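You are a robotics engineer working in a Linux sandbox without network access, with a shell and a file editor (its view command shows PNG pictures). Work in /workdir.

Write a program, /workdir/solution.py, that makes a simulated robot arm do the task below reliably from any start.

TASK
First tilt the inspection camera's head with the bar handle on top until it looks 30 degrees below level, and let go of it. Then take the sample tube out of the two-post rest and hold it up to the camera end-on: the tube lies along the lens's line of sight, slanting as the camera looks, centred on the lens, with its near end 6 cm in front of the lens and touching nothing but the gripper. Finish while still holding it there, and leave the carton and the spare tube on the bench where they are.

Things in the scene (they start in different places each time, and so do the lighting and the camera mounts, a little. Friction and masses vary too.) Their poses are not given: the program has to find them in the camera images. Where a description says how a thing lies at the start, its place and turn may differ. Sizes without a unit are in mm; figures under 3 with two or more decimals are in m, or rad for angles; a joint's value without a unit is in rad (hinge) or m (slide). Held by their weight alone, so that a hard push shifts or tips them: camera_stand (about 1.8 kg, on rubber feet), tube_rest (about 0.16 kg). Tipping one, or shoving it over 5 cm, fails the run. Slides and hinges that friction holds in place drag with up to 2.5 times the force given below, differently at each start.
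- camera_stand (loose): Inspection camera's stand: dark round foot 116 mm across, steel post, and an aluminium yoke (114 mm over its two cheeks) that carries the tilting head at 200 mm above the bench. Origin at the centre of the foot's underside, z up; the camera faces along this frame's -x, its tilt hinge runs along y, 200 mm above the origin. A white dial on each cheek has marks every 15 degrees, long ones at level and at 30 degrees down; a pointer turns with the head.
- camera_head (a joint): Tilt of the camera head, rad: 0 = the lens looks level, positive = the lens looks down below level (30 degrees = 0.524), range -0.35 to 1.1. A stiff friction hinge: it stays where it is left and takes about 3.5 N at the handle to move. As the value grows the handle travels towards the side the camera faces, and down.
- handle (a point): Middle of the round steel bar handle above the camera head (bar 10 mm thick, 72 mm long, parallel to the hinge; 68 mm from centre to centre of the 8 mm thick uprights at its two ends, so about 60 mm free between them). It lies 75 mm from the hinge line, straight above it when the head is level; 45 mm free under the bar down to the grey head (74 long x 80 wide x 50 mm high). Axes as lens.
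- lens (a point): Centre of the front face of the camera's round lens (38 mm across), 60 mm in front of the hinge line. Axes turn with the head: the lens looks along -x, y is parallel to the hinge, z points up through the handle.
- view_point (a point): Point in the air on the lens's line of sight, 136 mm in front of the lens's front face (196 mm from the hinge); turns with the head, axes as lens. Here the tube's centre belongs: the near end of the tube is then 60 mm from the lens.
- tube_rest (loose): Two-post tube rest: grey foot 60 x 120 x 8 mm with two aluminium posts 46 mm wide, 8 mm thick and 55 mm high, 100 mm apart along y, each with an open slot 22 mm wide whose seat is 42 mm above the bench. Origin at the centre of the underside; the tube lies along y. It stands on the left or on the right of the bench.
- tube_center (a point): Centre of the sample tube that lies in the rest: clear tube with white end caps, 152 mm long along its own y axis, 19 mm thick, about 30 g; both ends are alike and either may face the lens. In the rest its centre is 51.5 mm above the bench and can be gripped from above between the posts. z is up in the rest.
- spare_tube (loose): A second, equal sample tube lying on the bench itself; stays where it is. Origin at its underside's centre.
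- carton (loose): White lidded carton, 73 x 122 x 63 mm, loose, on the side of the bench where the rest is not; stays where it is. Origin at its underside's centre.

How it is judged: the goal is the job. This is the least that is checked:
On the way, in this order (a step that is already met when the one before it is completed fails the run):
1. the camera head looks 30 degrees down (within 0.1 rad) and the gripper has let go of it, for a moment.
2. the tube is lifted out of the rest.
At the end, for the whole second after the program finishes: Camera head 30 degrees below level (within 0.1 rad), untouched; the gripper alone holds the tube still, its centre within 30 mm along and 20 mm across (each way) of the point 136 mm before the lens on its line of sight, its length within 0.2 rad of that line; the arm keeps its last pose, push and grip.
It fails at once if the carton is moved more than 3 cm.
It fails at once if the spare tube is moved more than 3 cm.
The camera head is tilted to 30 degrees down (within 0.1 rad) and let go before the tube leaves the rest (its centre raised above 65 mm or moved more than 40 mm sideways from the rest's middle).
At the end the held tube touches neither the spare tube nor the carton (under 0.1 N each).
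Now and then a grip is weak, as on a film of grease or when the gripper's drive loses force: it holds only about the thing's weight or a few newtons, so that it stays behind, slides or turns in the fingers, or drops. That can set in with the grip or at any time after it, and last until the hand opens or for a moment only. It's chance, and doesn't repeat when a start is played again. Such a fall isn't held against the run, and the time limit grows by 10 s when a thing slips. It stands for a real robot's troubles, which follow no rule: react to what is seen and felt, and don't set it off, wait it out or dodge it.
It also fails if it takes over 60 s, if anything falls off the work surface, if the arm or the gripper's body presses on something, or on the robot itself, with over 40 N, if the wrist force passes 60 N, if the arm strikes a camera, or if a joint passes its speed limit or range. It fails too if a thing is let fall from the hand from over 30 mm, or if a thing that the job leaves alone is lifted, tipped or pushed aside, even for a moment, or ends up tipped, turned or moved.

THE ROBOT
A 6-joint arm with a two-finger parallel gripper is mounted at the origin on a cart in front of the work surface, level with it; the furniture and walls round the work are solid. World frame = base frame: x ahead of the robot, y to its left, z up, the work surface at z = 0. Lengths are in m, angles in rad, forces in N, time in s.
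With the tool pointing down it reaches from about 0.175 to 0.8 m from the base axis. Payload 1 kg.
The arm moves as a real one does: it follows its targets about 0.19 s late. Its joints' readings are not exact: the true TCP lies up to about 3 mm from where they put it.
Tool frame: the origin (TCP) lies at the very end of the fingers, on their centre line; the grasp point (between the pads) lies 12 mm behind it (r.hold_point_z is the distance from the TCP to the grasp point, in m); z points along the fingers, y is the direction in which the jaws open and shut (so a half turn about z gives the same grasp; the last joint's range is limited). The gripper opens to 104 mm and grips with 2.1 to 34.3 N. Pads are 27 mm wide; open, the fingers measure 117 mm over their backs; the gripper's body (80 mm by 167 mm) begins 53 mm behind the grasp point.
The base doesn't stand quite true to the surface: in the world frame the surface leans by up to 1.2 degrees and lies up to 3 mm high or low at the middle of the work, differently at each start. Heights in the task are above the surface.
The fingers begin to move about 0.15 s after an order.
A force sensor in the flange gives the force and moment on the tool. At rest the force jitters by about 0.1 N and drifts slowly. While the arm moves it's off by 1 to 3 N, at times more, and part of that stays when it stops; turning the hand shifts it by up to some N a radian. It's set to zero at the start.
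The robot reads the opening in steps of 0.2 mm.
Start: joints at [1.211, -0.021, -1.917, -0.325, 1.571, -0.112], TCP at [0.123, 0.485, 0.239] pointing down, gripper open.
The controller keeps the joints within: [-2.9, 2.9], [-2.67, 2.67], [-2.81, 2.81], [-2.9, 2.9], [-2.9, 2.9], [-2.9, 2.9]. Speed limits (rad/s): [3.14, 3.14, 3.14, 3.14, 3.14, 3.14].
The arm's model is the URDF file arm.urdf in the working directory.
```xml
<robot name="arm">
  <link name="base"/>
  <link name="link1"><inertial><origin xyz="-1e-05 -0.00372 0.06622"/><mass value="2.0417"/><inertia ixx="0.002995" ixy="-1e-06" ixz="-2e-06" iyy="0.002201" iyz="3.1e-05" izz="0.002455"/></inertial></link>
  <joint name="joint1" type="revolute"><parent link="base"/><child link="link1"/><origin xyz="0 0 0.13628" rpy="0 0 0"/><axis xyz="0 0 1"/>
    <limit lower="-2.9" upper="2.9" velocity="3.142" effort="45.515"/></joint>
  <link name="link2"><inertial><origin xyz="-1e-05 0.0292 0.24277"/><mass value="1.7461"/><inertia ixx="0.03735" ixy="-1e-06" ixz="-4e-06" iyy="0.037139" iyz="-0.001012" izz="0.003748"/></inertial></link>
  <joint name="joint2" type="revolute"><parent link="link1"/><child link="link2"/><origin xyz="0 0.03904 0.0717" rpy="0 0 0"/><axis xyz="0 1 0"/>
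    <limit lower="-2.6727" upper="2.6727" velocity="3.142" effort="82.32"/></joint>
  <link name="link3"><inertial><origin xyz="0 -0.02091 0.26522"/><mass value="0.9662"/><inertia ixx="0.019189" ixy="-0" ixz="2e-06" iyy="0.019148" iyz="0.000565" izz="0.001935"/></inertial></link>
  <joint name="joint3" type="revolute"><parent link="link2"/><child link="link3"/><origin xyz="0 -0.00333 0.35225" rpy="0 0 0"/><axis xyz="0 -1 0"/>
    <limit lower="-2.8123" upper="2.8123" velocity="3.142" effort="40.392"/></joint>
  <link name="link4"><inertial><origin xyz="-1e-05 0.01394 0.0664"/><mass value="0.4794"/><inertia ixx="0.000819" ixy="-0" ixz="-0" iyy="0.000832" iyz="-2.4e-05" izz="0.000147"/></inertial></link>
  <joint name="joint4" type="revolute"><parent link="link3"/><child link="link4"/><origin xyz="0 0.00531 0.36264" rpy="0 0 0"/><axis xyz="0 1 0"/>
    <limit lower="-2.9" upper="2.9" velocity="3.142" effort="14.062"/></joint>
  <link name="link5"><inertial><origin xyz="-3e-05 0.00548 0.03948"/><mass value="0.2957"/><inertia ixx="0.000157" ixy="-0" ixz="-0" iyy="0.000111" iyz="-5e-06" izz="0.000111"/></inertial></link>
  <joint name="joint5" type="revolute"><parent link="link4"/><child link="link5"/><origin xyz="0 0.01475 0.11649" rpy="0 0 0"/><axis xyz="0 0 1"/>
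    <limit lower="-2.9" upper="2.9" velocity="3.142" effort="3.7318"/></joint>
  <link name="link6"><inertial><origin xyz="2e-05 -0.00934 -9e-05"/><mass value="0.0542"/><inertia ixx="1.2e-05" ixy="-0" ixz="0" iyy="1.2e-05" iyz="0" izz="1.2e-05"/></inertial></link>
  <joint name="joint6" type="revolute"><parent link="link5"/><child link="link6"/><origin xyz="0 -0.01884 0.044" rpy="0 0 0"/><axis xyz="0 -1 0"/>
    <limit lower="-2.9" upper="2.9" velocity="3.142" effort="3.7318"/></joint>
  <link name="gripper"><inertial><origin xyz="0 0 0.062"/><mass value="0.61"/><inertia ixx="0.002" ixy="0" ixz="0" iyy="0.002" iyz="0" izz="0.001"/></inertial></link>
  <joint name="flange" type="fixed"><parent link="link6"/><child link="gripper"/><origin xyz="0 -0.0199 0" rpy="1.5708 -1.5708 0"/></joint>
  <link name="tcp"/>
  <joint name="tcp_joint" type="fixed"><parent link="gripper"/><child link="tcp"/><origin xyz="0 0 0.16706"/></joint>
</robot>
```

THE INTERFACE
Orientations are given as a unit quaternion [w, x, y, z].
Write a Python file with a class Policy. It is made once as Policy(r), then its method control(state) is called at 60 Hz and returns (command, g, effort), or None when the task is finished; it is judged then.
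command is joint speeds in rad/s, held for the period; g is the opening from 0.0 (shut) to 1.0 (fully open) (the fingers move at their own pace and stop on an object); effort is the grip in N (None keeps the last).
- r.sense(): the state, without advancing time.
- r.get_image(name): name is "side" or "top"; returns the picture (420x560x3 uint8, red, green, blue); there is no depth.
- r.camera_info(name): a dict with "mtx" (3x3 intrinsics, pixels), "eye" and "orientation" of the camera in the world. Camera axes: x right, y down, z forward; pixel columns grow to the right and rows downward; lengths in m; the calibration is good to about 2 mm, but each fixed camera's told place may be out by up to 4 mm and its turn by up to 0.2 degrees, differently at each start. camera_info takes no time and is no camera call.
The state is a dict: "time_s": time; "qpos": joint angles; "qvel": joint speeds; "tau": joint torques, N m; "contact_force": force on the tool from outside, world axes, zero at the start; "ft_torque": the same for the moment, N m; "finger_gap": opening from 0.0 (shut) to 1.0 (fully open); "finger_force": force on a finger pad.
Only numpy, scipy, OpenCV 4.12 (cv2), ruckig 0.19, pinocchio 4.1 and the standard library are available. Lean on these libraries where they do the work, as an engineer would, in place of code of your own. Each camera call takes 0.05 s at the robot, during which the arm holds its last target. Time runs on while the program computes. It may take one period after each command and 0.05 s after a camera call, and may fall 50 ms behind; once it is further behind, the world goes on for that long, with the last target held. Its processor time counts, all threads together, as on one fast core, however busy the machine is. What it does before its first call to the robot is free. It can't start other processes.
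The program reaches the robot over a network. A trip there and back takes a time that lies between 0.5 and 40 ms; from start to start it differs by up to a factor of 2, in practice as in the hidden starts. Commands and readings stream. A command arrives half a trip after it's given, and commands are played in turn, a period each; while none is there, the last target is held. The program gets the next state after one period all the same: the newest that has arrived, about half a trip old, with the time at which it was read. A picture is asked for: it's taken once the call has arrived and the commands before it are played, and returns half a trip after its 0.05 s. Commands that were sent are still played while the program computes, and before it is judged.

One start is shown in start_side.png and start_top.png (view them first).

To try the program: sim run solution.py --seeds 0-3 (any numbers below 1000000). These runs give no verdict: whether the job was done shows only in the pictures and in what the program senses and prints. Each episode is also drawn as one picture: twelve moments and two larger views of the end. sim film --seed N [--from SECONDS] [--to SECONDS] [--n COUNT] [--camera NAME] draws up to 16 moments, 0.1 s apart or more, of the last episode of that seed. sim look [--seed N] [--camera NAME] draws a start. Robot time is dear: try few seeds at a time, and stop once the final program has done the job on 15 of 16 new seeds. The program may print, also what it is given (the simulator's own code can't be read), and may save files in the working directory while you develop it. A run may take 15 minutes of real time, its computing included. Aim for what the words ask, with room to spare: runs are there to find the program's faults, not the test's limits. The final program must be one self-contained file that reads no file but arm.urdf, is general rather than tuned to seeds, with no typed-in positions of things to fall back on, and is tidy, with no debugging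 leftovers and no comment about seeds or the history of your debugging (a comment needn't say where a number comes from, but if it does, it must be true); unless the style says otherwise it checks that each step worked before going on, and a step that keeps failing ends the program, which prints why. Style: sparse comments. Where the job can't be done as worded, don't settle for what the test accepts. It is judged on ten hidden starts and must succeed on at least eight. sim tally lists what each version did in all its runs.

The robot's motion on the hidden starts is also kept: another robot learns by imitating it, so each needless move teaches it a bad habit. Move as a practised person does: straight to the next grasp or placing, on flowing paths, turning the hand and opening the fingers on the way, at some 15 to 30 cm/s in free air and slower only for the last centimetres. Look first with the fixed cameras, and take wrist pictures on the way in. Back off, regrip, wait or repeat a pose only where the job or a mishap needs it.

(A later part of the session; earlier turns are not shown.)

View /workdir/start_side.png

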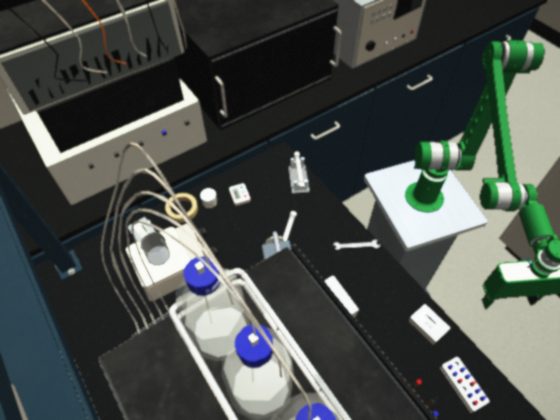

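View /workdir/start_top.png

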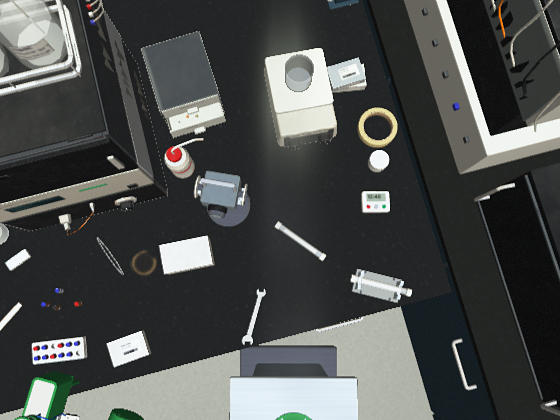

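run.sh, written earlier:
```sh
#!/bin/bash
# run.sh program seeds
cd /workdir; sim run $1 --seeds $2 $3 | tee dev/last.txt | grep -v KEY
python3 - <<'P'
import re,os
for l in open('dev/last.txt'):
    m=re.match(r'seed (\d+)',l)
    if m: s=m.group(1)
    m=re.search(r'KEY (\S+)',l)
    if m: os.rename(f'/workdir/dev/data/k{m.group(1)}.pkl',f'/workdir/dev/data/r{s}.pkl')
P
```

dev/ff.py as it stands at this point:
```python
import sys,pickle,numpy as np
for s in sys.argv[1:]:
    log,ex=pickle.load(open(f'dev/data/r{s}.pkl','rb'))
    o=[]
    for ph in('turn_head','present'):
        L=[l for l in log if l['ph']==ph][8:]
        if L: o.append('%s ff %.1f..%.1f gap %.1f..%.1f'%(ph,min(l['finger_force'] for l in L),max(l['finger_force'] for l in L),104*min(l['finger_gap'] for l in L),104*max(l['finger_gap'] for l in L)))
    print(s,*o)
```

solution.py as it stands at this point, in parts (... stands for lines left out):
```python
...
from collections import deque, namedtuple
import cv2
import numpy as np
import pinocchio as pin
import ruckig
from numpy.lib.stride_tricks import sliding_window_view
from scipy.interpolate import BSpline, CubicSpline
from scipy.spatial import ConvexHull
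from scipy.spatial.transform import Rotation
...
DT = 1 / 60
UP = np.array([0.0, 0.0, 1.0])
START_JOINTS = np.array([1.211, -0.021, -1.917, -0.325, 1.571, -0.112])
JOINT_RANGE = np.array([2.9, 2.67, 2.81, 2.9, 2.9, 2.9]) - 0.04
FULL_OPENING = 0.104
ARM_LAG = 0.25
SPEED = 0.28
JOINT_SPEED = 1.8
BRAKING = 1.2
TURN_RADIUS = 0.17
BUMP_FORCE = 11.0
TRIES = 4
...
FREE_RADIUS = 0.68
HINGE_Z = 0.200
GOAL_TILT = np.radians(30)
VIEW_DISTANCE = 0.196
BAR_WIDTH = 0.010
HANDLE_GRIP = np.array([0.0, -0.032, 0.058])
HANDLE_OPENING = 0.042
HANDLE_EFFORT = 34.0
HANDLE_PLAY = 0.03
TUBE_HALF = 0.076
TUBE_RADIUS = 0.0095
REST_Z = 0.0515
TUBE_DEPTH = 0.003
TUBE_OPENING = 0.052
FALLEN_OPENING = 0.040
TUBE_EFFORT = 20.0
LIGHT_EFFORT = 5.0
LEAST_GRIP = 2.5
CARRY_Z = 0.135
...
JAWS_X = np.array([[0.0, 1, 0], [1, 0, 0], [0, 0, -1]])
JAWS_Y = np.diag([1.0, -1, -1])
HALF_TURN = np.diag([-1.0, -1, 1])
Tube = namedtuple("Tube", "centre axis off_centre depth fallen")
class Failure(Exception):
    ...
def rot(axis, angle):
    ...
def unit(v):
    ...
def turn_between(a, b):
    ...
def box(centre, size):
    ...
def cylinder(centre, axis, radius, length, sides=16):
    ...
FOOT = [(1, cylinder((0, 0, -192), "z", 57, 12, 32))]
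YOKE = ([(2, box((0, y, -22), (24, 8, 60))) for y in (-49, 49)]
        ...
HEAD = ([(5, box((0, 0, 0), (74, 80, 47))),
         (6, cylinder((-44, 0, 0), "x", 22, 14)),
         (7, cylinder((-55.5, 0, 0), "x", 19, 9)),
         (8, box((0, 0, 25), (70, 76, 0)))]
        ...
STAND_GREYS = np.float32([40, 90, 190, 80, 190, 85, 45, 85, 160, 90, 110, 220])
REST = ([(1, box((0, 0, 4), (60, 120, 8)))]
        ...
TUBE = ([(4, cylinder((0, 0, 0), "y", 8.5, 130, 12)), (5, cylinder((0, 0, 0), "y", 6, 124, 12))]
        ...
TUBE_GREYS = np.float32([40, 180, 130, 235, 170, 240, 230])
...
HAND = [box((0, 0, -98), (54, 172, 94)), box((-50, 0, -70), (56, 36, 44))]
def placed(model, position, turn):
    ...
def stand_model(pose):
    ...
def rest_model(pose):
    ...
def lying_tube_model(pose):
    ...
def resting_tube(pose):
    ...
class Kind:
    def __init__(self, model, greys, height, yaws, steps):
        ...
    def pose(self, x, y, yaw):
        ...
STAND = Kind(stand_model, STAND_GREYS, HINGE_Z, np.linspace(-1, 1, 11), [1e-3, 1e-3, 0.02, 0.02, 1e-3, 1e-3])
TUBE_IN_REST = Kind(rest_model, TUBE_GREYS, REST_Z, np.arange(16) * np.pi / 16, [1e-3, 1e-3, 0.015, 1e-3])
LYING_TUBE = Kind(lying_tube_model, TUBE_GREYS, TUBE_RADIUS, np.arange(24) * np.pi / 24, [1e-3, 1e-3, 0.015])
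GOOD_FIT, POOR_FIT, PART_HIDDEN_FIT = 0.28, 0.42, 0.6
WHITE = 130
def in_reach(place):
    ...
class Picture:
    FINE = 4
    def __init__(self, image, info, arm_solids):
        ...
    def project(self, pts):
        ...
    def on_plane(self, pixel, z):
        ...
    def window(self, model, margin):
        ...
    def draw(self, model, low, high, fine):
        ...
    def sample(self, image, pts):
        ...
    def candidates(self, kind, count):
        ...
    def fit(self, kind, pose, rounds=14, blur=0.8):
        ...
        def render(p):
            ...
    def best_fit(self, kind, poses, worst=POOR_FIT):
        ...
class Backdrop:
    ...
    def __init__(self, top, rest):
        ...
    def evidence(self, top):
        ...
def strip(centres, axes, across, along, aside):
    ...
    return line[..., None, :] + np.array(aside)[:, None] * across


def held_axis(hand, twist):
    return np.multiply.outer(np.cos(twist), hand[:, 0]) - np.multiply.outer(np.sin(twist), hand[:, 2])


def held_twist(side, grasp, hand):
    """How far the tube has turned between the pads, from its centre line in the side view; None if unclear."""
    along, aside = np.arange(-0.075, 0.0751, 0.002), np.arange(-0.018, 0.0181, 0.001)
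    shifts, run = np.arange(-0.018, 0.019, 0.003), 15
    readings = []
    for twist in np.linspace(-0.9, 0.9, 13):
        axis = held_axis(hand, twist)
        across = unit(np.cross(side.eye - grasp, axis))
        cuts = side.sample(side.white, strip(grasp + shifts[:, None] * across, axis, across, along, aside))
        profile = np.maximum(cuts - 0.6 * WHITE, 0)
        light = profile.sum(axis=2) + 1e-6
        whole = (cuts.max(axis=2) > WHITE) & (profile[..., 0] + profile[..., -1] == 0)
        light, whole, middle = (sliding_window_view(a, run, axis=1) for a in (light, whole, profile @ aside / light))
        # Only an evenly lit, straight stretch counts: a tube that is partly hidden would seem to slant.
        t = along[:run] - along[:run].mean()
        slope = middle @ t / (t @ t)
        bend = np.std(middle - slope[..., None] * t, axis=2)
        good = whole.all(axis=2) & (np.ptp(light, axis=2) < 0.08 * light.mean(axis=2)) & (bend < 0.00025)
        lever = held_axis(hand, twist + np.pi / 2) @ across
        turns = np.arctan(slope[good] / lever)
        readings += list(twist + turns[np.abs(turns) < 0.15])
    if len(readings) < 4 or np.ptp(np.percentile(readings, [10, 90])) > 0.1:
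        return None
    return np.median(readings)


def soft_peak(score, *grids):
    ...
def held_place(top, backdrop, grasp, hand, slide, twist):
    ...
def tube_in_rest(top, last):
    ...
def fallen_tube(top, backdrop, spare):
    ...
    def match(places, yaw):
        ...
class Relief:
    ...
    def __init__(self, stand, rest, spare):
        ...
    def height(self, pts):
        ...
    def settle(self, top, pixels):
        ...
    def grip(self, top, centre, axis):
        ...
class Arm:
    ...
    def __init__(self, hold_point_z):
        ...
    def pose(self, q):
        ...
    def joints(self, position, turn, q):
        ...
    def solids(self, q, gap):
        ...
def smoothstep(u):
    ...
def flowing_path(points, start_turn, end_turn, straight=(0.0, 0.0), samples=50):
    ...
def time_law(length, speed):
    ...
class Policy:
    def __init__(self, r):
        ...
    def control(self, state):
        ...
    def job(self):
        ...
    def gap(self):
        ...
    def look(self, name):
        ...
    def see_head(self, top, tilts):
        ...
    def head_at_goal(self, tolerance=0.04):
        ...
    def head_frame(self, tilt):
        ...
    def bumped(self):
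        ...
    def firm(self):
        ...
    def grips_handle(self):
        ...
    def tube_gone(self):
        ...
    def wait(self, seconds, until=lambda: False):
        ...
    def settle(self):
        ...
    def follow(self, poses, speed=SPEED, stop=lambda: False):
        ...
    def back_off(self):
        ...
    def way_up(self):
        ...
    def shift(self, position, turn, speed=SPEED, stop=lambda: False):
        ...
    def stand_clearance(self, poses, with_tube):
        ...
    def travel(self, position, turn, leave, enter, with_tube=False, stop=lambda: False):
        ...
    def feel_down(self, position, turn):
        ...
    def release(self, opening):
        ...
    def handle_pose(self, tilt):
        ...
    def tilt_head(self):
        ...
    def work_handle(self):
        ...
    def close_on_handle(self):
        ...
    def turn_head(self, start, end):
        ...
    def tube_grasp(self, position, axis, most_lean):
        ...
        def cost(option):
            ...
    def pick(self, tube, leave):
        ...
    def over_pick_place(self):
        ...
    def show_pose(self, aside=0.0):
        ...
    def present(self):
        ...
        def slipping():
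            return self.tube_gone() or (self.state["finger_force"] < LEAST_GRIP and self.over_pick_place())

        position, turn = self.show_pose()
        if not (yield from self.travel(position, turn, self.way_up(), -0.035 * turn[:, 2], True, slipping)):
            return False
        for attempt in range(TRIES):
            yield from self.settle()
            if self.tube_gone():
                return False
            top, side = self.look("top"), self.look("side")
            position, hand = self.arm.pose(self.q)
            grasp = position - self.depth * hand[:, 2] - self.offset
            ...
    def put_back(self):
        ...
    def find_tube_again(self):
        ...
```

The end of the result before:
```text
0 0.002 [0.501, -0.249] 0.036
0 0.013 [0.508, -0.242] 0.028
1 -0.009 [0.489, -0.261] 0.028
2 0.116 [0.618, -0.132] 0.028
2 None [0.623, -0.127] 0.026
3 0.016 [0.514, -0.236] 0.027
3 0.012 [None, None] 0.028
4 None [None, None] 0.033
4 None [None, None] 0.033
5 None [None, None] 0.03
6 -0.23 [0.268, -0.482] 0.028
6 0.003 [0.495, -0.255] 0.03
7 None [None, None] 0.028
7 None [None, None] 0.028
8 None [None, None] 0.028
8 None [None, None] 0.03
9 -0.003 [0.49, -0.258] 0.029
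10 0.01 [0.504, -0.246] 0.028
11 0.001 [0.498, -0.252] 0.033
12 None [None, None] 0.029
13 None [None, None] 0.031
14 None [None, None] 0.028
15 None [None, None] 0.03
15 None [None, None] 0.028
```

```bash
cd /workdir; cat > dev/t6.py <<'E'
import sys,pickle,time;sys.path.insert(0,'.')
src=open('solution.py').read()
f=lambda x:'  -  ' if x is None else '%5.2f'%x
for run,tol,bend in((15,.08,25),(15,.13,25),(15,.2,25),(13,.12,20),(13,.18,20),(12,.1,20)):
    G={};exec(src.replace('0.003), 15','0.003), %d'%run).replace('< 0.08 * light','< %f * light'%tol).replace('0.00025','%de-5'%bend),G);A=G['Arm'](.0115);o=[]
    for s in range(16):
        log,ex=pickle.load(open(f'dev/data/r{s}.pkl','rb'))
        for p in [p for p in ex['pics'] if p[0]=='side' and p[1]=='present'][:2]:
            g,R=A.pose(p[6]);o.append(f(G['held_twist'](G['Picture'](p[2],p[3],[]),g-p[7],R)))
    print(run,tol,*o)
E
OMP_NUM_THREADS=1 python3 dev/t6.py
```

```text
15 0.08  0.00  0.01 -0.01  0.12   -    0.02  0.01   -     -     -   -0.23  0.00   -     -     -     -   -0.00  0.01  0.00   -     -     -     -     -  
15 0.13  0.00  0.01 -0.01  0.11  0.11  0.01  0.01   -     -     -   -0.23 -0.01   -     -     -     -   -0.01 -0.00 -0.00   -     -     -     -     -  
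15 0.2 -0.00  0.01 -0.01  0.11  0.10  0.01  0.01   -     -     -   -0.23 -0.01   -     -     -     -   -0.01 -0.00  0.00   -     -     -     -     -  
13 0.12 -0.00  0.01 -0.01  0.11  0.11  0.02  0.01   -     -     -   -0.23 -0.01   -     -     -     -   -0.01 -0.00 -0.00   -     -     -     -     -  
13 0.18 -0.00  0.01 -0.01  0.11  0.10  0.01  0.01   -     -   -0.03 -0.23 -0.01   -     -   -0.04   -   -0.01 -0.00  0.00   -     -     -     -     -  
12 0.1  0.00  0.01 -0.01  0.11  0.11  0.02  0.01   -     -     -   -0.23 -0.01   -     -     -     -   -0.01  0.00  0.00   -     -     -     -     -
```

```bash
cd /workdir; sed -i 's/0.003), 15/0.003), 13/; s/< 0.08 \* light/< 0.15 * light/' solution.py; cat solution.py dev/wrap.py > dev/p.py; dev/run.sh dev/p.py 100-111 | grep -v -e drawn -e close_on; sed -n '/^class Policy/,$p' solution.py
```

```text
seed 100: ran (14.65 s, 0.52 s of it while the program computed)
  peaks (forces smoothed over 0.04 s; joint_speed as a share of its limit): {'wrist_N': 7.31, 'joint_speed': 0.55}
  printed:
        fit [ 0.4327  0.2772 -0.1947  0.0656  0.0054  0.0027] 0.468
        fit [ 0.6638  0.0568 -0.2718  0.1737  0.0007 -0.001 ] 0.176
        fit [ 0.4404 -0.216   0.0338  0.0007] 0.215
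      4.34-5.69 turn_head -> True gap 8.0 ff 34.0
        fit [ 0.6653  0.0567 -0.2602  0.5284 -0.0047 -0.0023] 0.301
      6.12-9.04 pick -> True gap 18.7 ff 19.1
        held_twist None 0.027s
        held_place [np.float64(0.003284346427168058), np.float64(0.009209067500976028)] 0.024s
        fit [ 0.6653  0.0564 -0.2655  0.5264 -0.0006 -0.0003] 0.271
        held_twist None 0.027s
        held_place [np.float64(0.004370378908192667), np.float64(0.00940513088588852)] 0.020s
        fit [ 0.6653  0.0564 -0.2651  0.5265 -0.0007 -0.0003] 0.271
      9.04-13.31 present -> True gap 18.7 ff 20.0
    Done: the tube is held before the lens
        offset [-2.3946  0.6673  0.    ] q [ 0.19  0.43 -2.33 -1.67  1.35  0.4 ] t 13.31
seed 101: ran (12.95 s, 0.14 s of it while the program computed)
  peaks (forces smoothed over 0.04 s; joint_speed as a share of its limit): {'wrist_N': 6.83, 'joint_speed': 0.5}
  printed:
        fit [ 0.6117 -0.0017  0.0587 -0.0358  0.0062 -0.0024] 0.176
        fit [ 0.453  -0.1194  1.021   0.001 ] 0.189
      4.28-5.93 turn_head -> True gap 8.2 ff 34.0
        fit [ 0.6132 -0.0013  0.0548  0.5256  0.0046 -0.0034] 0.232
      6.25-9.40 pick -> True gap 18.9 ff 20.0
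        held_twist None 0.033s
        held_place [np.float64(-0.0021668704794191892), np.float64(0.0037112659003815007)] 0.024s
        fit [ 0.6135 -0.0016  0.0502  0.526   0.0045 -0.0026] 0.241
      9.40-11.62 present -> True gap 18.9 ff 20.0
    Done: the tube is held before the lens
        offset [0. 0. 0.] q [-0.21  0.34 -2.56 -1.84  1.7  -0.23] t 11.62
seed 102: ran (13.67 s, 0.18 s of it while the program computed)
  peaks (forces smoothed over 0.04 s; joint_speed as a share of its limit): {'wrist_N': 6.75, 'joint_speed': 0.4}
  printed:
        fit [ 0.6624 -0.0399 -0.1212  0.0748  0.0057  0.0025] 0.171
        fit [ 0.4476 -0.2591  0.6264  0.0042] 0.205
      4.45-5.95 turn_head -> True gap 8.4 ff 34.0
        fit [ 0.6635 -0.0402 -0.1138  0.518   0.0032  0.0006] 0.298
      6.27-9.70 pick -> True gap 18.9 ff 20.0
        held_twist -0.02473785980822296 0.035s
        held_place [np.float64(0.0006774518508204771), np.float64(-0.00022505907124021962)] 0.036s
        fit [ 0.6641 -0.0403 -0.123   0.5169  0.0042  0.0027] 0.288
      9.70-12.33 present -> True gap 18.9 ff 20.0
    Done: the tube is held before the lens
        offset [-5.138   0.6256  0.    ] q [-0.17  0.39 -2.42 -1.76  1.6  -0.05] t 12.33
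seed 103: ran (13.71 s, 0.36 s of it while the program computed)
  peaks (forces smoothed over 0.04 s; joint_speed as a share of its limit): {'wrist_N': 8.59, 'joint_speed': 0.57}
  printed:
        fit [0.6093 0.1086 0.2207 0.157  0.0024 0.0014] 0.145
        fit [ 0.4593 -0.1262  0.205  -0.0049] 0.193
      4.08-5.46 turn_head -> True gap 8.4 ff 34.0
        fit [0.6101 0.1093 0.2196 0.5208 0.0014 0.0004] 0.242
      5.84-8.51 pick -> True gap 18.9 ff 19.9
        held_twist None 0.029s
        held_place [np.float64(-0.006236167084262677), np.float64(-0.006767342729039677)] 0.024s
        fit [0.6101 0.1089 0.2211 0.521  0.0018 0.0011] 0.23
        held_twist None 0.031s
        held_place [np.float64(-0.00722035262706556), np.float64(-0.006533735864383893)] 0.020s
        fit [0.6102 0.1089 0.2219 0.522  0.0018 0.0011] 0.227
      8.51-12.37 present -> True gap 18.9 ff 20.0
    Done: the tube is held before the lens
        offset [-1.8816 -0.4221  0.    ] q [-0.03  0.33 -2.53 -1.79  1.69 -0.22] t 12.37
seed 104: ran (12.9 s, 0.33 s of it while the program computed)
  peaks (forces smoothed over 0.04 s; joint_speed as a share of its limit): {'wrist_N': 4.62, 'joint_speed': 0.49}
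  printed:
        fit [ 0.4495 -0.2439  0.2652  0.0581 -0.0019  0.0007] 0.509
        fit [ 0.6901  0.1299 -0.2267 -0.0473  0.0016  0.0017] 0.238
        fit [ 0.4762  0.2139  0.022  -0.0002] 0.21
      4.32-5.98 turn_head -> True gap 8.2 ff 34.0
        fit [ 0.6903  0.1294 -0.2323  0.5258 -0.0019  0.0043] 0.374
      6.31-8.91 pick -> True gap 18.7 ff 20.0
        held_twist None 0.037s
        held_place [np.float64(-0.0021779550587588546), np.float64(0.00022808093704791861)] 0.036s
        fit [ 0.6909  0.1293 -0.2311  0.511   0.0001  0.0019] 0.341
      8.91-11.57 present -> True gap 18.7 ff 20.0
    Done: the tube is held before the lens
        offset [ 2.7345 -0.6309  0.    ] q [ 0.29  0.49 -2.19 -1.57  1.32  0.47] t 11.57
seed 105: ran (14.16 s, 0.33 s of it while the program computed)
  peaks (forces smoothed over 0.04 s; joint_speed as a share of its limit): {'wrist_N': 7.53, 'joint_speed': 0.38}
  printed:
        fit [ 0.6655  0.1055  0.0063 -0.0266 -0.0004  0.0004] 0.208
        fit [ 0.4944  0.2781 -0.0614  0.001 ] 0.212
      4.22-5.87 turn_head -> True gap 8.4 ff 34.0
        fit [ 0.6656  0.1057  0.0013  0.5173 -0.0005  0.    ] 0.273
      6.20-8.92 pick -> True gap 18.7 ff 19.4
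        held_twist None 0.026s
        held_place [np.float64(-0.0087592396049848), np.float64(-0.003917857536485726)] 0.028s
        fit [ 0.6674  0.1055  0.0116  0.5167 -0.0021  0.0005] 0.295
        held_twist None 0.037s
        held_place [np.float64(-0.009521753388335667), np.float64(-0.004062206192191727)] 0.040s
        fit [ 0.6673  0.1055  0.0108  0.5151 -0.0021  0.0005] 0.282
      8.92-12.82 present -> True gap 18.7 ff 20.0
    Done: the tube is held before the lens
        offset [-3.6653 -0.0231  0.    ] q [ 0.1   0.41 -2.35 -1.7   1.53  0.08] t 12.82
seed 106: ran (14.09 s, 0.39 s of it while the program computed)
  peaks (forces smoothed over 0.04 s; joint_speed as a share of its limit): {'wrist_N': 5.17, 'joint_speed': 0.55}
  printed:
        fit [ 0.6393 -0.0118 -0.0249  0.202   0.0031  0.0024] 0.138
        fit [ 0.4687 -0.2644  0.1066 -0.0055] 0.21
      4.41-5.71 turn_head -> True gap 8.2 ff 34.0
        fit [ 0.6388 -0.0119 -0.0191  0.5226  0.0033  0.002 ] 0.199
      6.08-8.83 pick -> True gap 18.9 ff 20.0
        held_twist 0.013975770119877773 0.026s
        held_place [np.float64(0.0004650214429009785), np.float64(0.006174176978302822)] 0.020s
        fit [ 0.6395 -0.0118 -0.0233  0.519   0.0029  0.0024] 0.194
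        held_twist 0.0031024818054625008 0.031s
        held_place [np.float64(0.0006399280626616733), np.float64(0.00589487666177467)] 0.023s
        fit [ 0.6396 -0.0118 -0.0232  0.5189  0.0029  0.0024] 0.197
      8.83-12.76 present -> True gap 18.9 ff 7.2
    Done: the tube is held before the lens
        offset [0. 0. 0.] q [-0.15  0.37 -2.48 -1.79  1.63 -0.11] t 12.76
seed 107: ran (15.19 s, 0.32 s of it while the program computed)
  peaks (forces smoothed over 0.04 s; joint_speed as a share of its limit): {'wrist_N': 4.35, 'joint_speed': 0.35}
  printed:
        fit [ 0.6204 -0.0652  0.1415  0.0076  0.0009 -0.0016] 0.16
        fit [ 0.3761  0.2836  2.5363 -0.0065] 0.192
      4.58-6.16 turn_head -> True gap 8.0 ff 34.0
        fit [ 0.6204 -0.0652  0.1353  0.5202  0.0007 -0.0022] 0.258
      6.48-9.83 pick -> True gap 18.7 ff 20.0
        held_twist 0.006866175914418617 0.028s
        held_place [np.float64(-0.0005731985048610798), np.float64(0.007019827195244619)] 0.023s
        fit [ 0.6219 -0.0651  0.1323  0.5255 -0.0006 -0.0018] 0.264
        held_twist -0.00906974158980181 0.026s
        held_place [np.float64(0.0006686825961578002), np.float64(0.006053860955334966)] 0.020s
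        fit [ 0.622  -0.0651  0.132   0.5256 -0.0006 -0.0018] 0.262
      9.83-13.86 present -> True gap 18.7 ff 20.0
    Done: the tube is held before the lens
        offset [2.2157 0.3156 0.    ] q [-0.4   0.33 -2.5  -1.72  1.83 -0.47] t 13.86
seed 108: ran (13.15 s, 0.37 s of it while the program computed)
  peaks (forces smoothed over 0.04 s; joint_speed as a share of its limit): {'wrist_N': 7.13, 'joint_speed': 0.39}
  printed:
        fit [ 0.6072  0.1449 -0.0923 -0.0566  0.0053  0.0021] 0.203
        fit [ 0.377   0.3378 -0.0128 -0.003 ] 0.232
      4.05-5.75 turn_head -> True gap 8.2 ff 34.0
        fit [ 0.6071  0.1444 -0.0796  0.5342  0.0028  0.002 ] 0.304
      6.15-8.98 pick -> True gap 18.9 ff 20.0
        held_twist 0.021699121624689593 0.025s
        held_place [np.float64(-0.0016570208940539777), np.float64(0.002839011907951436)] 0.028s
        fit [ 0.6088  0.1449 -0.0851  0.5292  0.0037  0.0022] 0.272
      8.98-11.81 present -> True gap 18.7 ff 20.0
    Done: the tube is held before the lens
        offset [-1.941   0.1797  0.    ] q [ 0.31  0.38 -2.47 -1.78  1.38  0.34] t 11.81
seed 109: ran (14.17 s, 0.33 s of it while the program computed)
  peaks (forces smoothed over 0.04 s; joint_speed as a share of its limit): {'wrist_N': 8.95, 'joint_speed': 0.57}
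  printed:
        fit [ 0.6312  0.0492 -0.0966  0.0687  0.0021 -0.0046] 0.162
        fit [ 0.4486 -0.1298  0.3513  0.0036] 0.179
      4.22-5.73 turn_head -> True gap 7.8 ff 34.0
        fit [ 0.6314  0.0498 -0.0933  0.5375  0.0029 -0.005 ] 0.23
      6.07-8.72 pick -> True gap 18.7 ff 18.6
        held_twist 0.0011981840133968291 0.034s
        held_place [np.float64(0.005967832030341254), np.float64(0.010179885217731223)] 0.024s
        fit [ 0.6319  0.0488 -0.0891  0.5287  0.0016 -0.0044] 0.228
        held_twist None 0.031s
        held_place [np.float64(0.0056261715500442525), np.float64(0.009894042363913289)] 0.032s
        fit [ 0.632   0.0488 -0.0889  0.5288  0.0016 -0.0044] 0.23
      8.72-12.82 present -> True gap 18.7 ff 20.0
    Done: the tube is held before the lens
        offset [-3.0735  0.2978  0.    ] q [ 0.08  0.39 -2.49 -1.84  1.49  0.14] t 12.82
seed 110: ran (12.87 s, 0.33 s of it while the program computed)
  peaks (forces smoothed over 0.04 s; joint_speed as a share of its limit): {'wrist_N': 5.42, 'joint_speed': 0.41}
  printed:
        fit [ 0.4148 -0.2179 -0.6471 -0.111  -0.0002 -0.0001] 0.389
        fit [ 0.6895  0.1348 -0.0046 -0.0651  0.0073  0.0035] 0.191
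        fit [ 0.5137  0.2523  2.8874 -0.002 ] 0.201
      4.31-6.03 turn_head -> True gap 8.4 ff 34.0
        fit [ 0.6875  0.1334 -0.012   0.5248  0.0082  0.001 ] 0.32
      6.36-8.97 pick -> True gap 18.9 ff 20.3
        held_twist None 0.029s
        held_place [np.float64(-0.0020085540807097883), np.float64(0.0019165198539647758)] 0.024s
        fit [ 0.6906  0.1342 -0.0173  0.5038  0.006   0.0036] 0.264
      8.97-11.53 present -> True gap 18.9 ff 19.9
    Done: the tube is held before the lens
        offset [ 3.0886 -0.0142  0.    ] q [ 0.19  0.47 -2.26 -1.68  1.47  0.17] t 11.53
seed 111: ran (14.23 s, 0.37 s of it while the program computed)
  peaks (forces smoothed over 0.04 s; joint_speed as a share of its limit): {'wrist_N': 5.74, 'joint_speed': 0.54}
  printed:
        fit [ 0.6231 -0.0935  0.0942  0.1272 -0.0006 -0.0019] 0.189
        fit [ 0.4054 -0.2589  3.0278 -0.0047] 0.187
      4.60-6.02 turn_head -> True gap 7.8 ff 34.0
        fit [ 0.6225 -0.0934  0.0959  0.5199 -0.0003 -0.0027] 0.258
      6.35-9.00 pick -> True gap 18.7 ff 18.7
        held_twist None 0.035s
        held_place [np.float64(0.0016501376232731892), np.float64(0.010129387210420782)] 0.032s
        fit [ 0.6238 -0.0932  0.0872  0.5431 -0.0014 -0.0024] 0.244
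        held_twist -0.010497552900144157 0.031s
        held_place [np.float64(0.002465070873356817), np.float64(0.008602240351557582)] 0.024s
        fit [ 0.6239 -0.0931  0.0867  0.5443 -0.0015 -0.0025] 0.246
      9.00-12.89 present -> True gap 18.7 ff 20.0
    Done: the tube is held before the lens
        offset [1.928  0.1822 0.    ] q [-0.44  0.37 -2.49 -1.78  1.83 -0.46] t 12.89
12 run
class Policy:
    def __init__(self, r):
        self.r = r
        self.arm = Arm(r.hold_point_z)
        self.q = START_JOINTS.copy()
        self.trail = deque(maxlen=45)
        self.opening, self.effort = FULL_OPENING, HANDLE_EFFORT
        self.state = None
        self.force_zero = np.zeros(3)
        self.free_radius = FREE_RADIUS
        self.first = self.backdrop = self.stand = self.rest = self.picked_at = None
        # Add to a place seen by the top camera to get the place the arm must go to.
        self.offset = np.zeros(3)
        self.handle_offsets = []
        # The held tube: its centre along its axis from the grasp point and behind it, and its turn between the pads.
        self.slide = self.depth = self.twist = 0.0
        self.steps = self.job()

    def control(self, state):
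        self.state = state
        self.force_zero += (state["contact_force"] - self.force_zero) * DT / 0.8
        before = self.q
        try:
            next(self.steps)
        except StopIteration:
            return None
        except Failure as failure:
            print(f"Stopped: {failure}")
            return None
        self.trail.append(self.q)
        return (self.q - before) / DT, self.opening / FULL_OPENING, self.effort

    def job(self):
        self.first = top = self.look("top")
        self.stand = top.best_fit(STAND, top.candidates(STAND, 3))
        self.rest = top.best_fit(TUBE_IN_REST, top.candidates(TUBE_IN_REST, 3))
        if self.stand is None or self.rest is None:
            raise Failure("the camera stand or the tube in its rest can't be seen")
        self.backdrop = Backdrop(top, self.rest)
        yield from self.tilt_head()
        if self.handle_offsets:
            self.offset = self.handle_offsets[0]
        tube, leave = resting_tube(self.rest), -0.06 * self.arm.pose(self.q)[1][:, 2]
        for _ in range(TRIES):
            picked = yield from self.pick(tube, leave)
            if picked and (yield from self.present()):
                print("Done: the tube is held before the lens")
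                return
            put_back = picked and not self.tube_gone() and (yield from self.put_back())
            yield from self.release(FALLEN_OPENING if tube.fallen else TUBE_OPENING)
            if not put_back:
                tube = yield from self.find_tube_again()
            leave = self.way_up()
        raise Failure("the tube can't be picked up and kept in the grip")

    # ------------------------------------------------------------ senses

    @property
    def gap(self):
        return self.state["finger_gap"] * FULL_OPENING

    def look(self, name):
        solids = self.arm.solids(self.state["qpos"], self.gap)
        return Picture(self.r.get_image(name), self.r.camera_info(name), solids)

    def see_head(self, top, tilts):
        """Update the stand's pose from a picture, trying each of the likely tilts."""
        pose = top.best_fit(STAND, [np.r_[self.stand[:3], tilt, self.stand[4:]] for tilt in tilts], PART_HIDDEN_FIT)
        if pose is not None:
            self.stand = pose
        return pose is not None

    def head_at_goal(self, tolerance=0.04):
< truncated lines 267-318 >
...             yield
                return False
            pace, at = goal - at, goal
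            self.q = spline(at)
            yield
        return True

    def back_off(self):
        print("The hand bumped into something and backs off")
        for q in list(self.trail)[::-1]:
            self.q = q
            yield
        yield from self.settle()

    def way_up(self):
        rise = CARRY_Z - self.arm.pose(self.q)[0][2]
        return rise * UP if rise > 0.02 else np.zeros(3)

    def shift(self, position, turn, speed=SPEED, stop=lambda: False):
        here, now = self.arm.pose(self.q)
        return (yield from self.follow(flowing_path([here, position], now, turn, samples=12), speed, stop))

    def stand_clearance(self, poses, with_tube):
        """Least distance from the hand to an upright cylinder round the stand."""
        grid = np.mgrid[-1:1:3j, -1:1:7j, -1:1:3j].reshape(3, -1).T
        pts = [solid.mean(axis=0) + grid * np.ptp(solid, axis=0) / 2 for solid in HAND]
        pts = np.vstack(pts + [box((0, 0, 0), (152, 19, 19) if with_tube else (27, 64, 24))])
        world = np.array([pts @ turn.T + p for p, turn in poses]) - self.head_frame(0)[0]
        return np.maximum(np.hypot(world[..., 0], world[..., 1]) - 0.065, world[..., 2] - 0.08).min(axis=1)

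    def travel(self, position, turn, leave, enter, with_tube=False, stop=lambda: False):
        """Leave and enter along the given offsets, and bow out between them if the stand is in the way."""
        here, now = self.arm.pose(self.q)
        middle = (here + leave + position + enter) / 2
        away = unit((middle - self.head_frame(0)[0]) * [1, 1, 0])
        start = [here + share * leave for share in ((0, 0.55, 1) if leave.any() else (0,))]
        end = [position + share * enter for share in ((1, 0.55, 0) if enter.any() else (0,))]
        options = []
        for bow in np.arange(5) * 0.03:
            poses = flowing_path(start + [middle + bow * away] + end, now, turn,
                                 0.4 * np.linalg.norm([leave, enter], axis=1))
            room = self.stand_clearance(poses, with_tube)
            # Near its ends a path can't be roomier than the ends themselves.
            plan = np.array([p[:2] for p, _ in poses])
            wanted = np.min([room[k] - 0.01 + 0.25 * np.linalg.norm(plan - plan[k], axis=1) for k in (0, -1)], axis=0)
            lacking = max((wanted.clip(max=0.03) - room).max(), 0)
            options.append((lacking + 0.05 * bow, poses))
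            if not lacking:
                break
        return (yield from self.follow(min(options, key=lambda option: option[0])[1], stop=stop))

    def feel_down(self, position, turn):
        """Lower slowly to the position; if the fingers touch down first, ease them off."""
        yield from self.settle()
        zero = self.state["contact_force"][2]
        if (yield from self.shift(position, turn, 0.008, lambda: self.state["contact_force"][2] - zero > 2.5)):
            return
        eased = self.arm.joints(self.arm.pose(self.state["qpos"])[0] + 0.0015 * UP, turn, self.q)
        for q in np.linspace(self.q, eased, 6):
            self.q = q
            yield
        yield from self.settle()

    def release(self, opening):
        held = self.gap
        self.opening = opening
        if not (yield from self.wait(1.5, lambda: self.gap > min(held + 0.004, opening - 0.002))):
            raise Failure("the fingers don't open")

    # ------------------------------------------------------------ the head

    def handle_pose(self, tilt):
        """The jaws take the bar together with one upright, which gives them leverage on the hinge.

        Pushing on the round bar alone would rock the stand when the hinge is stiff.
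        """
        hinge, head = self.head_frame(tilt)
        return hinge + head @ HANDLE_GRIP, head @ JAWS_X

    def tilt_head(self):
        """Ends with the head at its goal and the fingers opening."""
        self.opening = HANDLE_OPENING
        for _ in range(TRIES):
            position, turn = self.handle_pose(self.stand[3])
            arrived = yield from self.travel(position, turn, np.zeros(3), -0.085 * turn[:, 2])
            if arrived and (yield from self.work_handle()):
                yield from self.release(TUBE_OPENING)
                return
            yield from self.release(HANDLE_OPENING)
            position, turn = self.arm.pose(self.q)
            hinge, head = self.head_frame(0.0)
            yield from self.travel(hinge + head @ [-0.14, 0, 0.11], head @ JAWS_X, -0.07 * turn[:, 2], np.zeros(3))
            yield from self.settle()
            if not self.see_head(self.look("top"), np.linspace(-0.2, 0.7, 6)):
                raise Failure("the camera's head can't be seen")
            if self.head_at_goal():
                return
        raise Failure("the camera's head doesn't reach its tilt")

    def work_handle(self):
        """With the fingers round the handle, grip and tilt until the picture shows the goal."""
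        at, play = self.stand[3], HANDLE_PLAY
        for _ in range(TRIES):
            held = self.grips_handle() or (yield from self.close_on_handle())
            if held:
                missing = GOAL_TILT - self.stand[3]
                goal = at + missing + play * np.sign(missing)
                held = yield from self.turn_head(at, goal)
                at, play = goal, 0.0
            tilts = [GOAL_TILT] if held else np.linspace(self.stand[3], GOAL_TILT, 5)
            if not self.see_head(self.look("top"), tilts):
                return False
            if self.head_at_goal():
                return True
            if not held or abs(at - self.stand[3]) > 0.15:
                print("The grip on the handle gave way; gripping again")
                yield from self.release(HANDLE_OPENING)
                at, play = self.stand[3], HANDLE_PLAY
                yield from self.shift(*self.handle_pose(at))
                yield from self.settle()
        return False

    def close_on_handle(self):
        """Close gently; the gap at which one finger touches first tells how far off centre the hand is."""
        hand = self.arm.pose(self.q)[1]
        moments, touched = deque(maxlen=8), False
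        self.effort = HANDLE_EFFORT
        for _ in range(round(1.2 / DT)):
            self.opening = max(0.0, self.opening - 0.07 * DT)
            moments.append(self.state["ft_torque"] @ hand[:, 0])
            jump = moments[-1] - np.median(moments)
            if not touched and abs(jump) > 0.12:
                touched = True
                error = np.sign(jump) * np.clip((self.gap - BAR_WIDTH) / 2, 0, 0.012)
                self.offset = self.offset - error * hand[:, 1] * [1, 1, 0]
            if self.grips_handle():
                self.handle_offsets.append(self.offset)
                self.opening = 0.0
                return True
            yield
        return False

    def turn_head(self, start, end):
        """Swing the hand about the hinge, easing onto the arc from wherever it is."""
        off_arc = self.arm.pose(self.q)[0] - self.handle_pose(start)[0]
        poses = []
        for u in np.linspace(0, 1, 30):
            position, turn = self.handle_pose(start + u * (end - start))
            poses.append((position + off_arc * (1 - smoothstep(4 * u)), turn))
        done = yield from self.follow(poses, 0.12, lambda: not self.grips_handle())
        yield from self.settle()
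        return done and self.grips_handle()

    # ------------------------------------------------------------ the tube

    def tube_grasp(self, position, axis, most_lean):
        """The hand's turn for the tube: least turning, leaning about the tube only if its body needs room."""
        now = self.arm.pose(self.q)[1]
        final = self.head_frame(GOAL_TILT)[1] @ JAWS_Y

        def cost(option):
            lean, turn = option
            bearing = np.arctan2(position[1], position[0])
            wrist = np.angle(complex(*turn[:2, 0]) * np.exp(-1j * bearing))
            reach = np.linalg.norm((np.vstack(HAND) @ turn.T + position)[:, :2], axis=1).max()
            room = self.stand_clearance([(position, turn)], False)[0]
            crowding = max(reach - self.free_radius, 0) + max(0.015 - room, 0)
            return (1.2 * turn_between(now, turn) + turn_between(turn, final) + 4 * abs(lean) + 200 * crowding
                    + 100 * (abs(wrist) > JOINT_RANGE[5] - 0.3))

        across = unit(np.cross(axis, UP))
        frame = np.c_[across, axis, np.cross(across, axis)]
        return min(((lean, frame @ rot("y", lean) @ JAWS_X @ flip)
                    for lean in np.linspace(-most_lean, most_lean, 15) for flip in (np.eye(3), HALF_TURN)), key=cost)[1]

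    def pick(self, tube, leave):
        aim = tube.centre + self.offset + tube.off_centre * tube.axis
        turn = self.tube_grasp(aim, tube.axis, 0.0 if tube.fallen else 0.5)
        self.slide, self.depth, self.twist = -tube.off_centre * tube.axis @ turn[:, 0], tube.depth, 0.0
        position = aim + self.depth * turn[:, 2]
        above = position + 0.008 * UP * tube.fallen
        self.opening = opening = FALLEN_OPENING if tube.fallen else TUBE_OPENING
        here, now = self.arm.pose(self.q)
        if np.linalg.norm(np.cross(above - here, turn[:, 2])) < 0.012 and turn_between(now, turn) < 0.15:
            arrived = yield from self.shift(above, turn)
        else:
            arrived = yield from self.travel(above, turn, leave, -0.085 * turn[:, 2])
        if not arrived:
            self.free_radius -= 0.02
            return False
        if tube.fallen:
            yield from self.feel_down(position, turn)
        self.picked_at = *self.arm.pose(self.q), self.slide
        self.effort = TUBE_EFFORT
        for _ in range(2):
            for _ in range(round(0.9 / DT)):
                self.opening = max(0.0, self.opening - 0.1 * DT)
                if self.tube_gone():
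                    return False
                if self.firm() and self.gap < 3 * TUBE_RADIUS:
                    self.opening = 0.0
                    return True
                yield
            print("The grip on the tube is not firm; gripping again")
            yield from self.release(opening)
        return False

    def over_pick_place(self):
        return np.linalg.norm((self.arm.pose(self.q)[0] - self.picked_at[0])[:2]) < 0.006

    def show_pose(self, aside=0.0):
        hinge, head = self.head_frame(self.stand[3])
        turn = head @ JAWS_Y @ rot("y", -self.twist)
        return hinge - (VIEW_DISTANCE + self.slide) * head[:, 0] + self.depth * turn[:, 2] - aside * turn[:, 1], turn

    def present(self):
        """Carry the tube to the lens and correct the hand's pose until the pictures agree."""
        def slipping():
            return self.tube_gone() or (self.state["finger_force"] < LEAST_GRIP and self.over_pick_place())

        position, turn = self.show_pose()
        if not (yield from self.travel(position, turn, self.way_up(), -0.035 * turn[:, 2], True, slipping)):
            return False
        for attempt in range(TRIES):
            yield from self.settle()
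            if self.tube_gone():
                return False
            top, side = self.look("top"), self.look("side")
            position, hand = self.arm.pose(self.q)
            grasp = position - self.depth * hand[:, 2] - self.offset
            twist = held_twist(side, grasp, hand)
            if twist is not None and abs(twist - self.twist) > 0.11:
                self.twist = twist
            place = held_place(top, self.backdrop, grasp, hand, self.slide, self.twist)
            if self.see_head(top, [self.stand[3]]) and not self.head_at_goal(0.08):
                raise Failure("the camera's head is no longer at its tilt")
            yield from self.wait(3 * DT)
            if self.tube_gone() or self.state["finger_force"] < LEAST_GRIP:
                return False
            if place is None:
                print("The held tube can't be made out in the picture; going by the grip alone")
                return self.firm()
            moved, (self.slide, aside) = abs(place[0] - self.slide), place
            # Unless the side view tells them apart, a long slide could as well be a turn.
            if abs(self.twist) > 0.4 or moved > (0.018 if twist is None else 0.04):
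                return False
            goal, turn = self.show_pose(aside)
            miss = hand.T @ (goal - position)
            if abs(miss[0]) > 0.010 or np.hypot(miss[1], miss[2]) > 0.006 or turn_between(hand, turn) > 0.08:
                if not (yield from self.shift(goal, turn, 0.1, self.tube_gone)):
                    return False
            elif (attempt == 0 and self.firm()) or (attempt > 0 and moved < 0.003):
                return True
        return False

    def put_back(self):
        """Lay a poorly held tube down where it was picked up, with a light grip that lets it level out."""
        print("The tube is not held properly; putting it down to grip it anew")
        position, turn, slide = self.picked_at
        position = position - np.clip(self.slide - slide, -0.025, 0.025) * turn[:, 0]
        arrived = self.over_pick_place()
        if not arrived:
            arrived = yield from self.travel(position + 0.07 * UP, turn, 0.04 * UP, 0.04 * UP, True, self.tube_gone)
        if arrived:
            self.effort = LIGHT_EFFORT
            arrived = yield from self.shift(position, turn, 0.06, self.tube_gone)
            yield from self.settle()
        if not arrived and not self.tube_gone():
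            raise Failure("something is in the way of putting the tube down")
        return not self.tube_gone()

    def find_tube_again(self):
        """Look for the tube in the rest and round about, moving the arm out of the view if need be."""
        print("Looking for the tube again")
        spare = self.first.best_fit(LYING_TUBE, self.first.candidates(LYING_TUBE, 3))
        bearing = np.arctan2(*self.arm.pose(self.q)[0][1::-1])
        aside = bearing + (0.75 if bearing < 0.35 else -0.75)
        for vantage in (None, aside, START_JOINTS[0]):
            if vantage is not None:
                swing = rot("z", vantage)
                yield from self.travel(swing @ [0.37, 0, 0.18], swing @ JAWS_Y, self.way_up(), np.zeros(3))
            yield from self.settle()
            top = self.look("top")
            pose = tube_in_rest(top, self.rest)
            if pose is not None:
                self.rest = pose
                return resting_tube(pose)
            ends = fallen_tube(top, self.backdrop, spare)
            if ends is not None:
                relief = Relief(self.stand, self.rest, spare)
                centre, axis = relief.settle(top, ends)
                off_centre, tip_room = relief.grip(top, centre, axis)
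                return Tube(centre, axis, off_centre, tip_room - self.arm.hold, True)
        raise Failure("the tube can't be found again")
```

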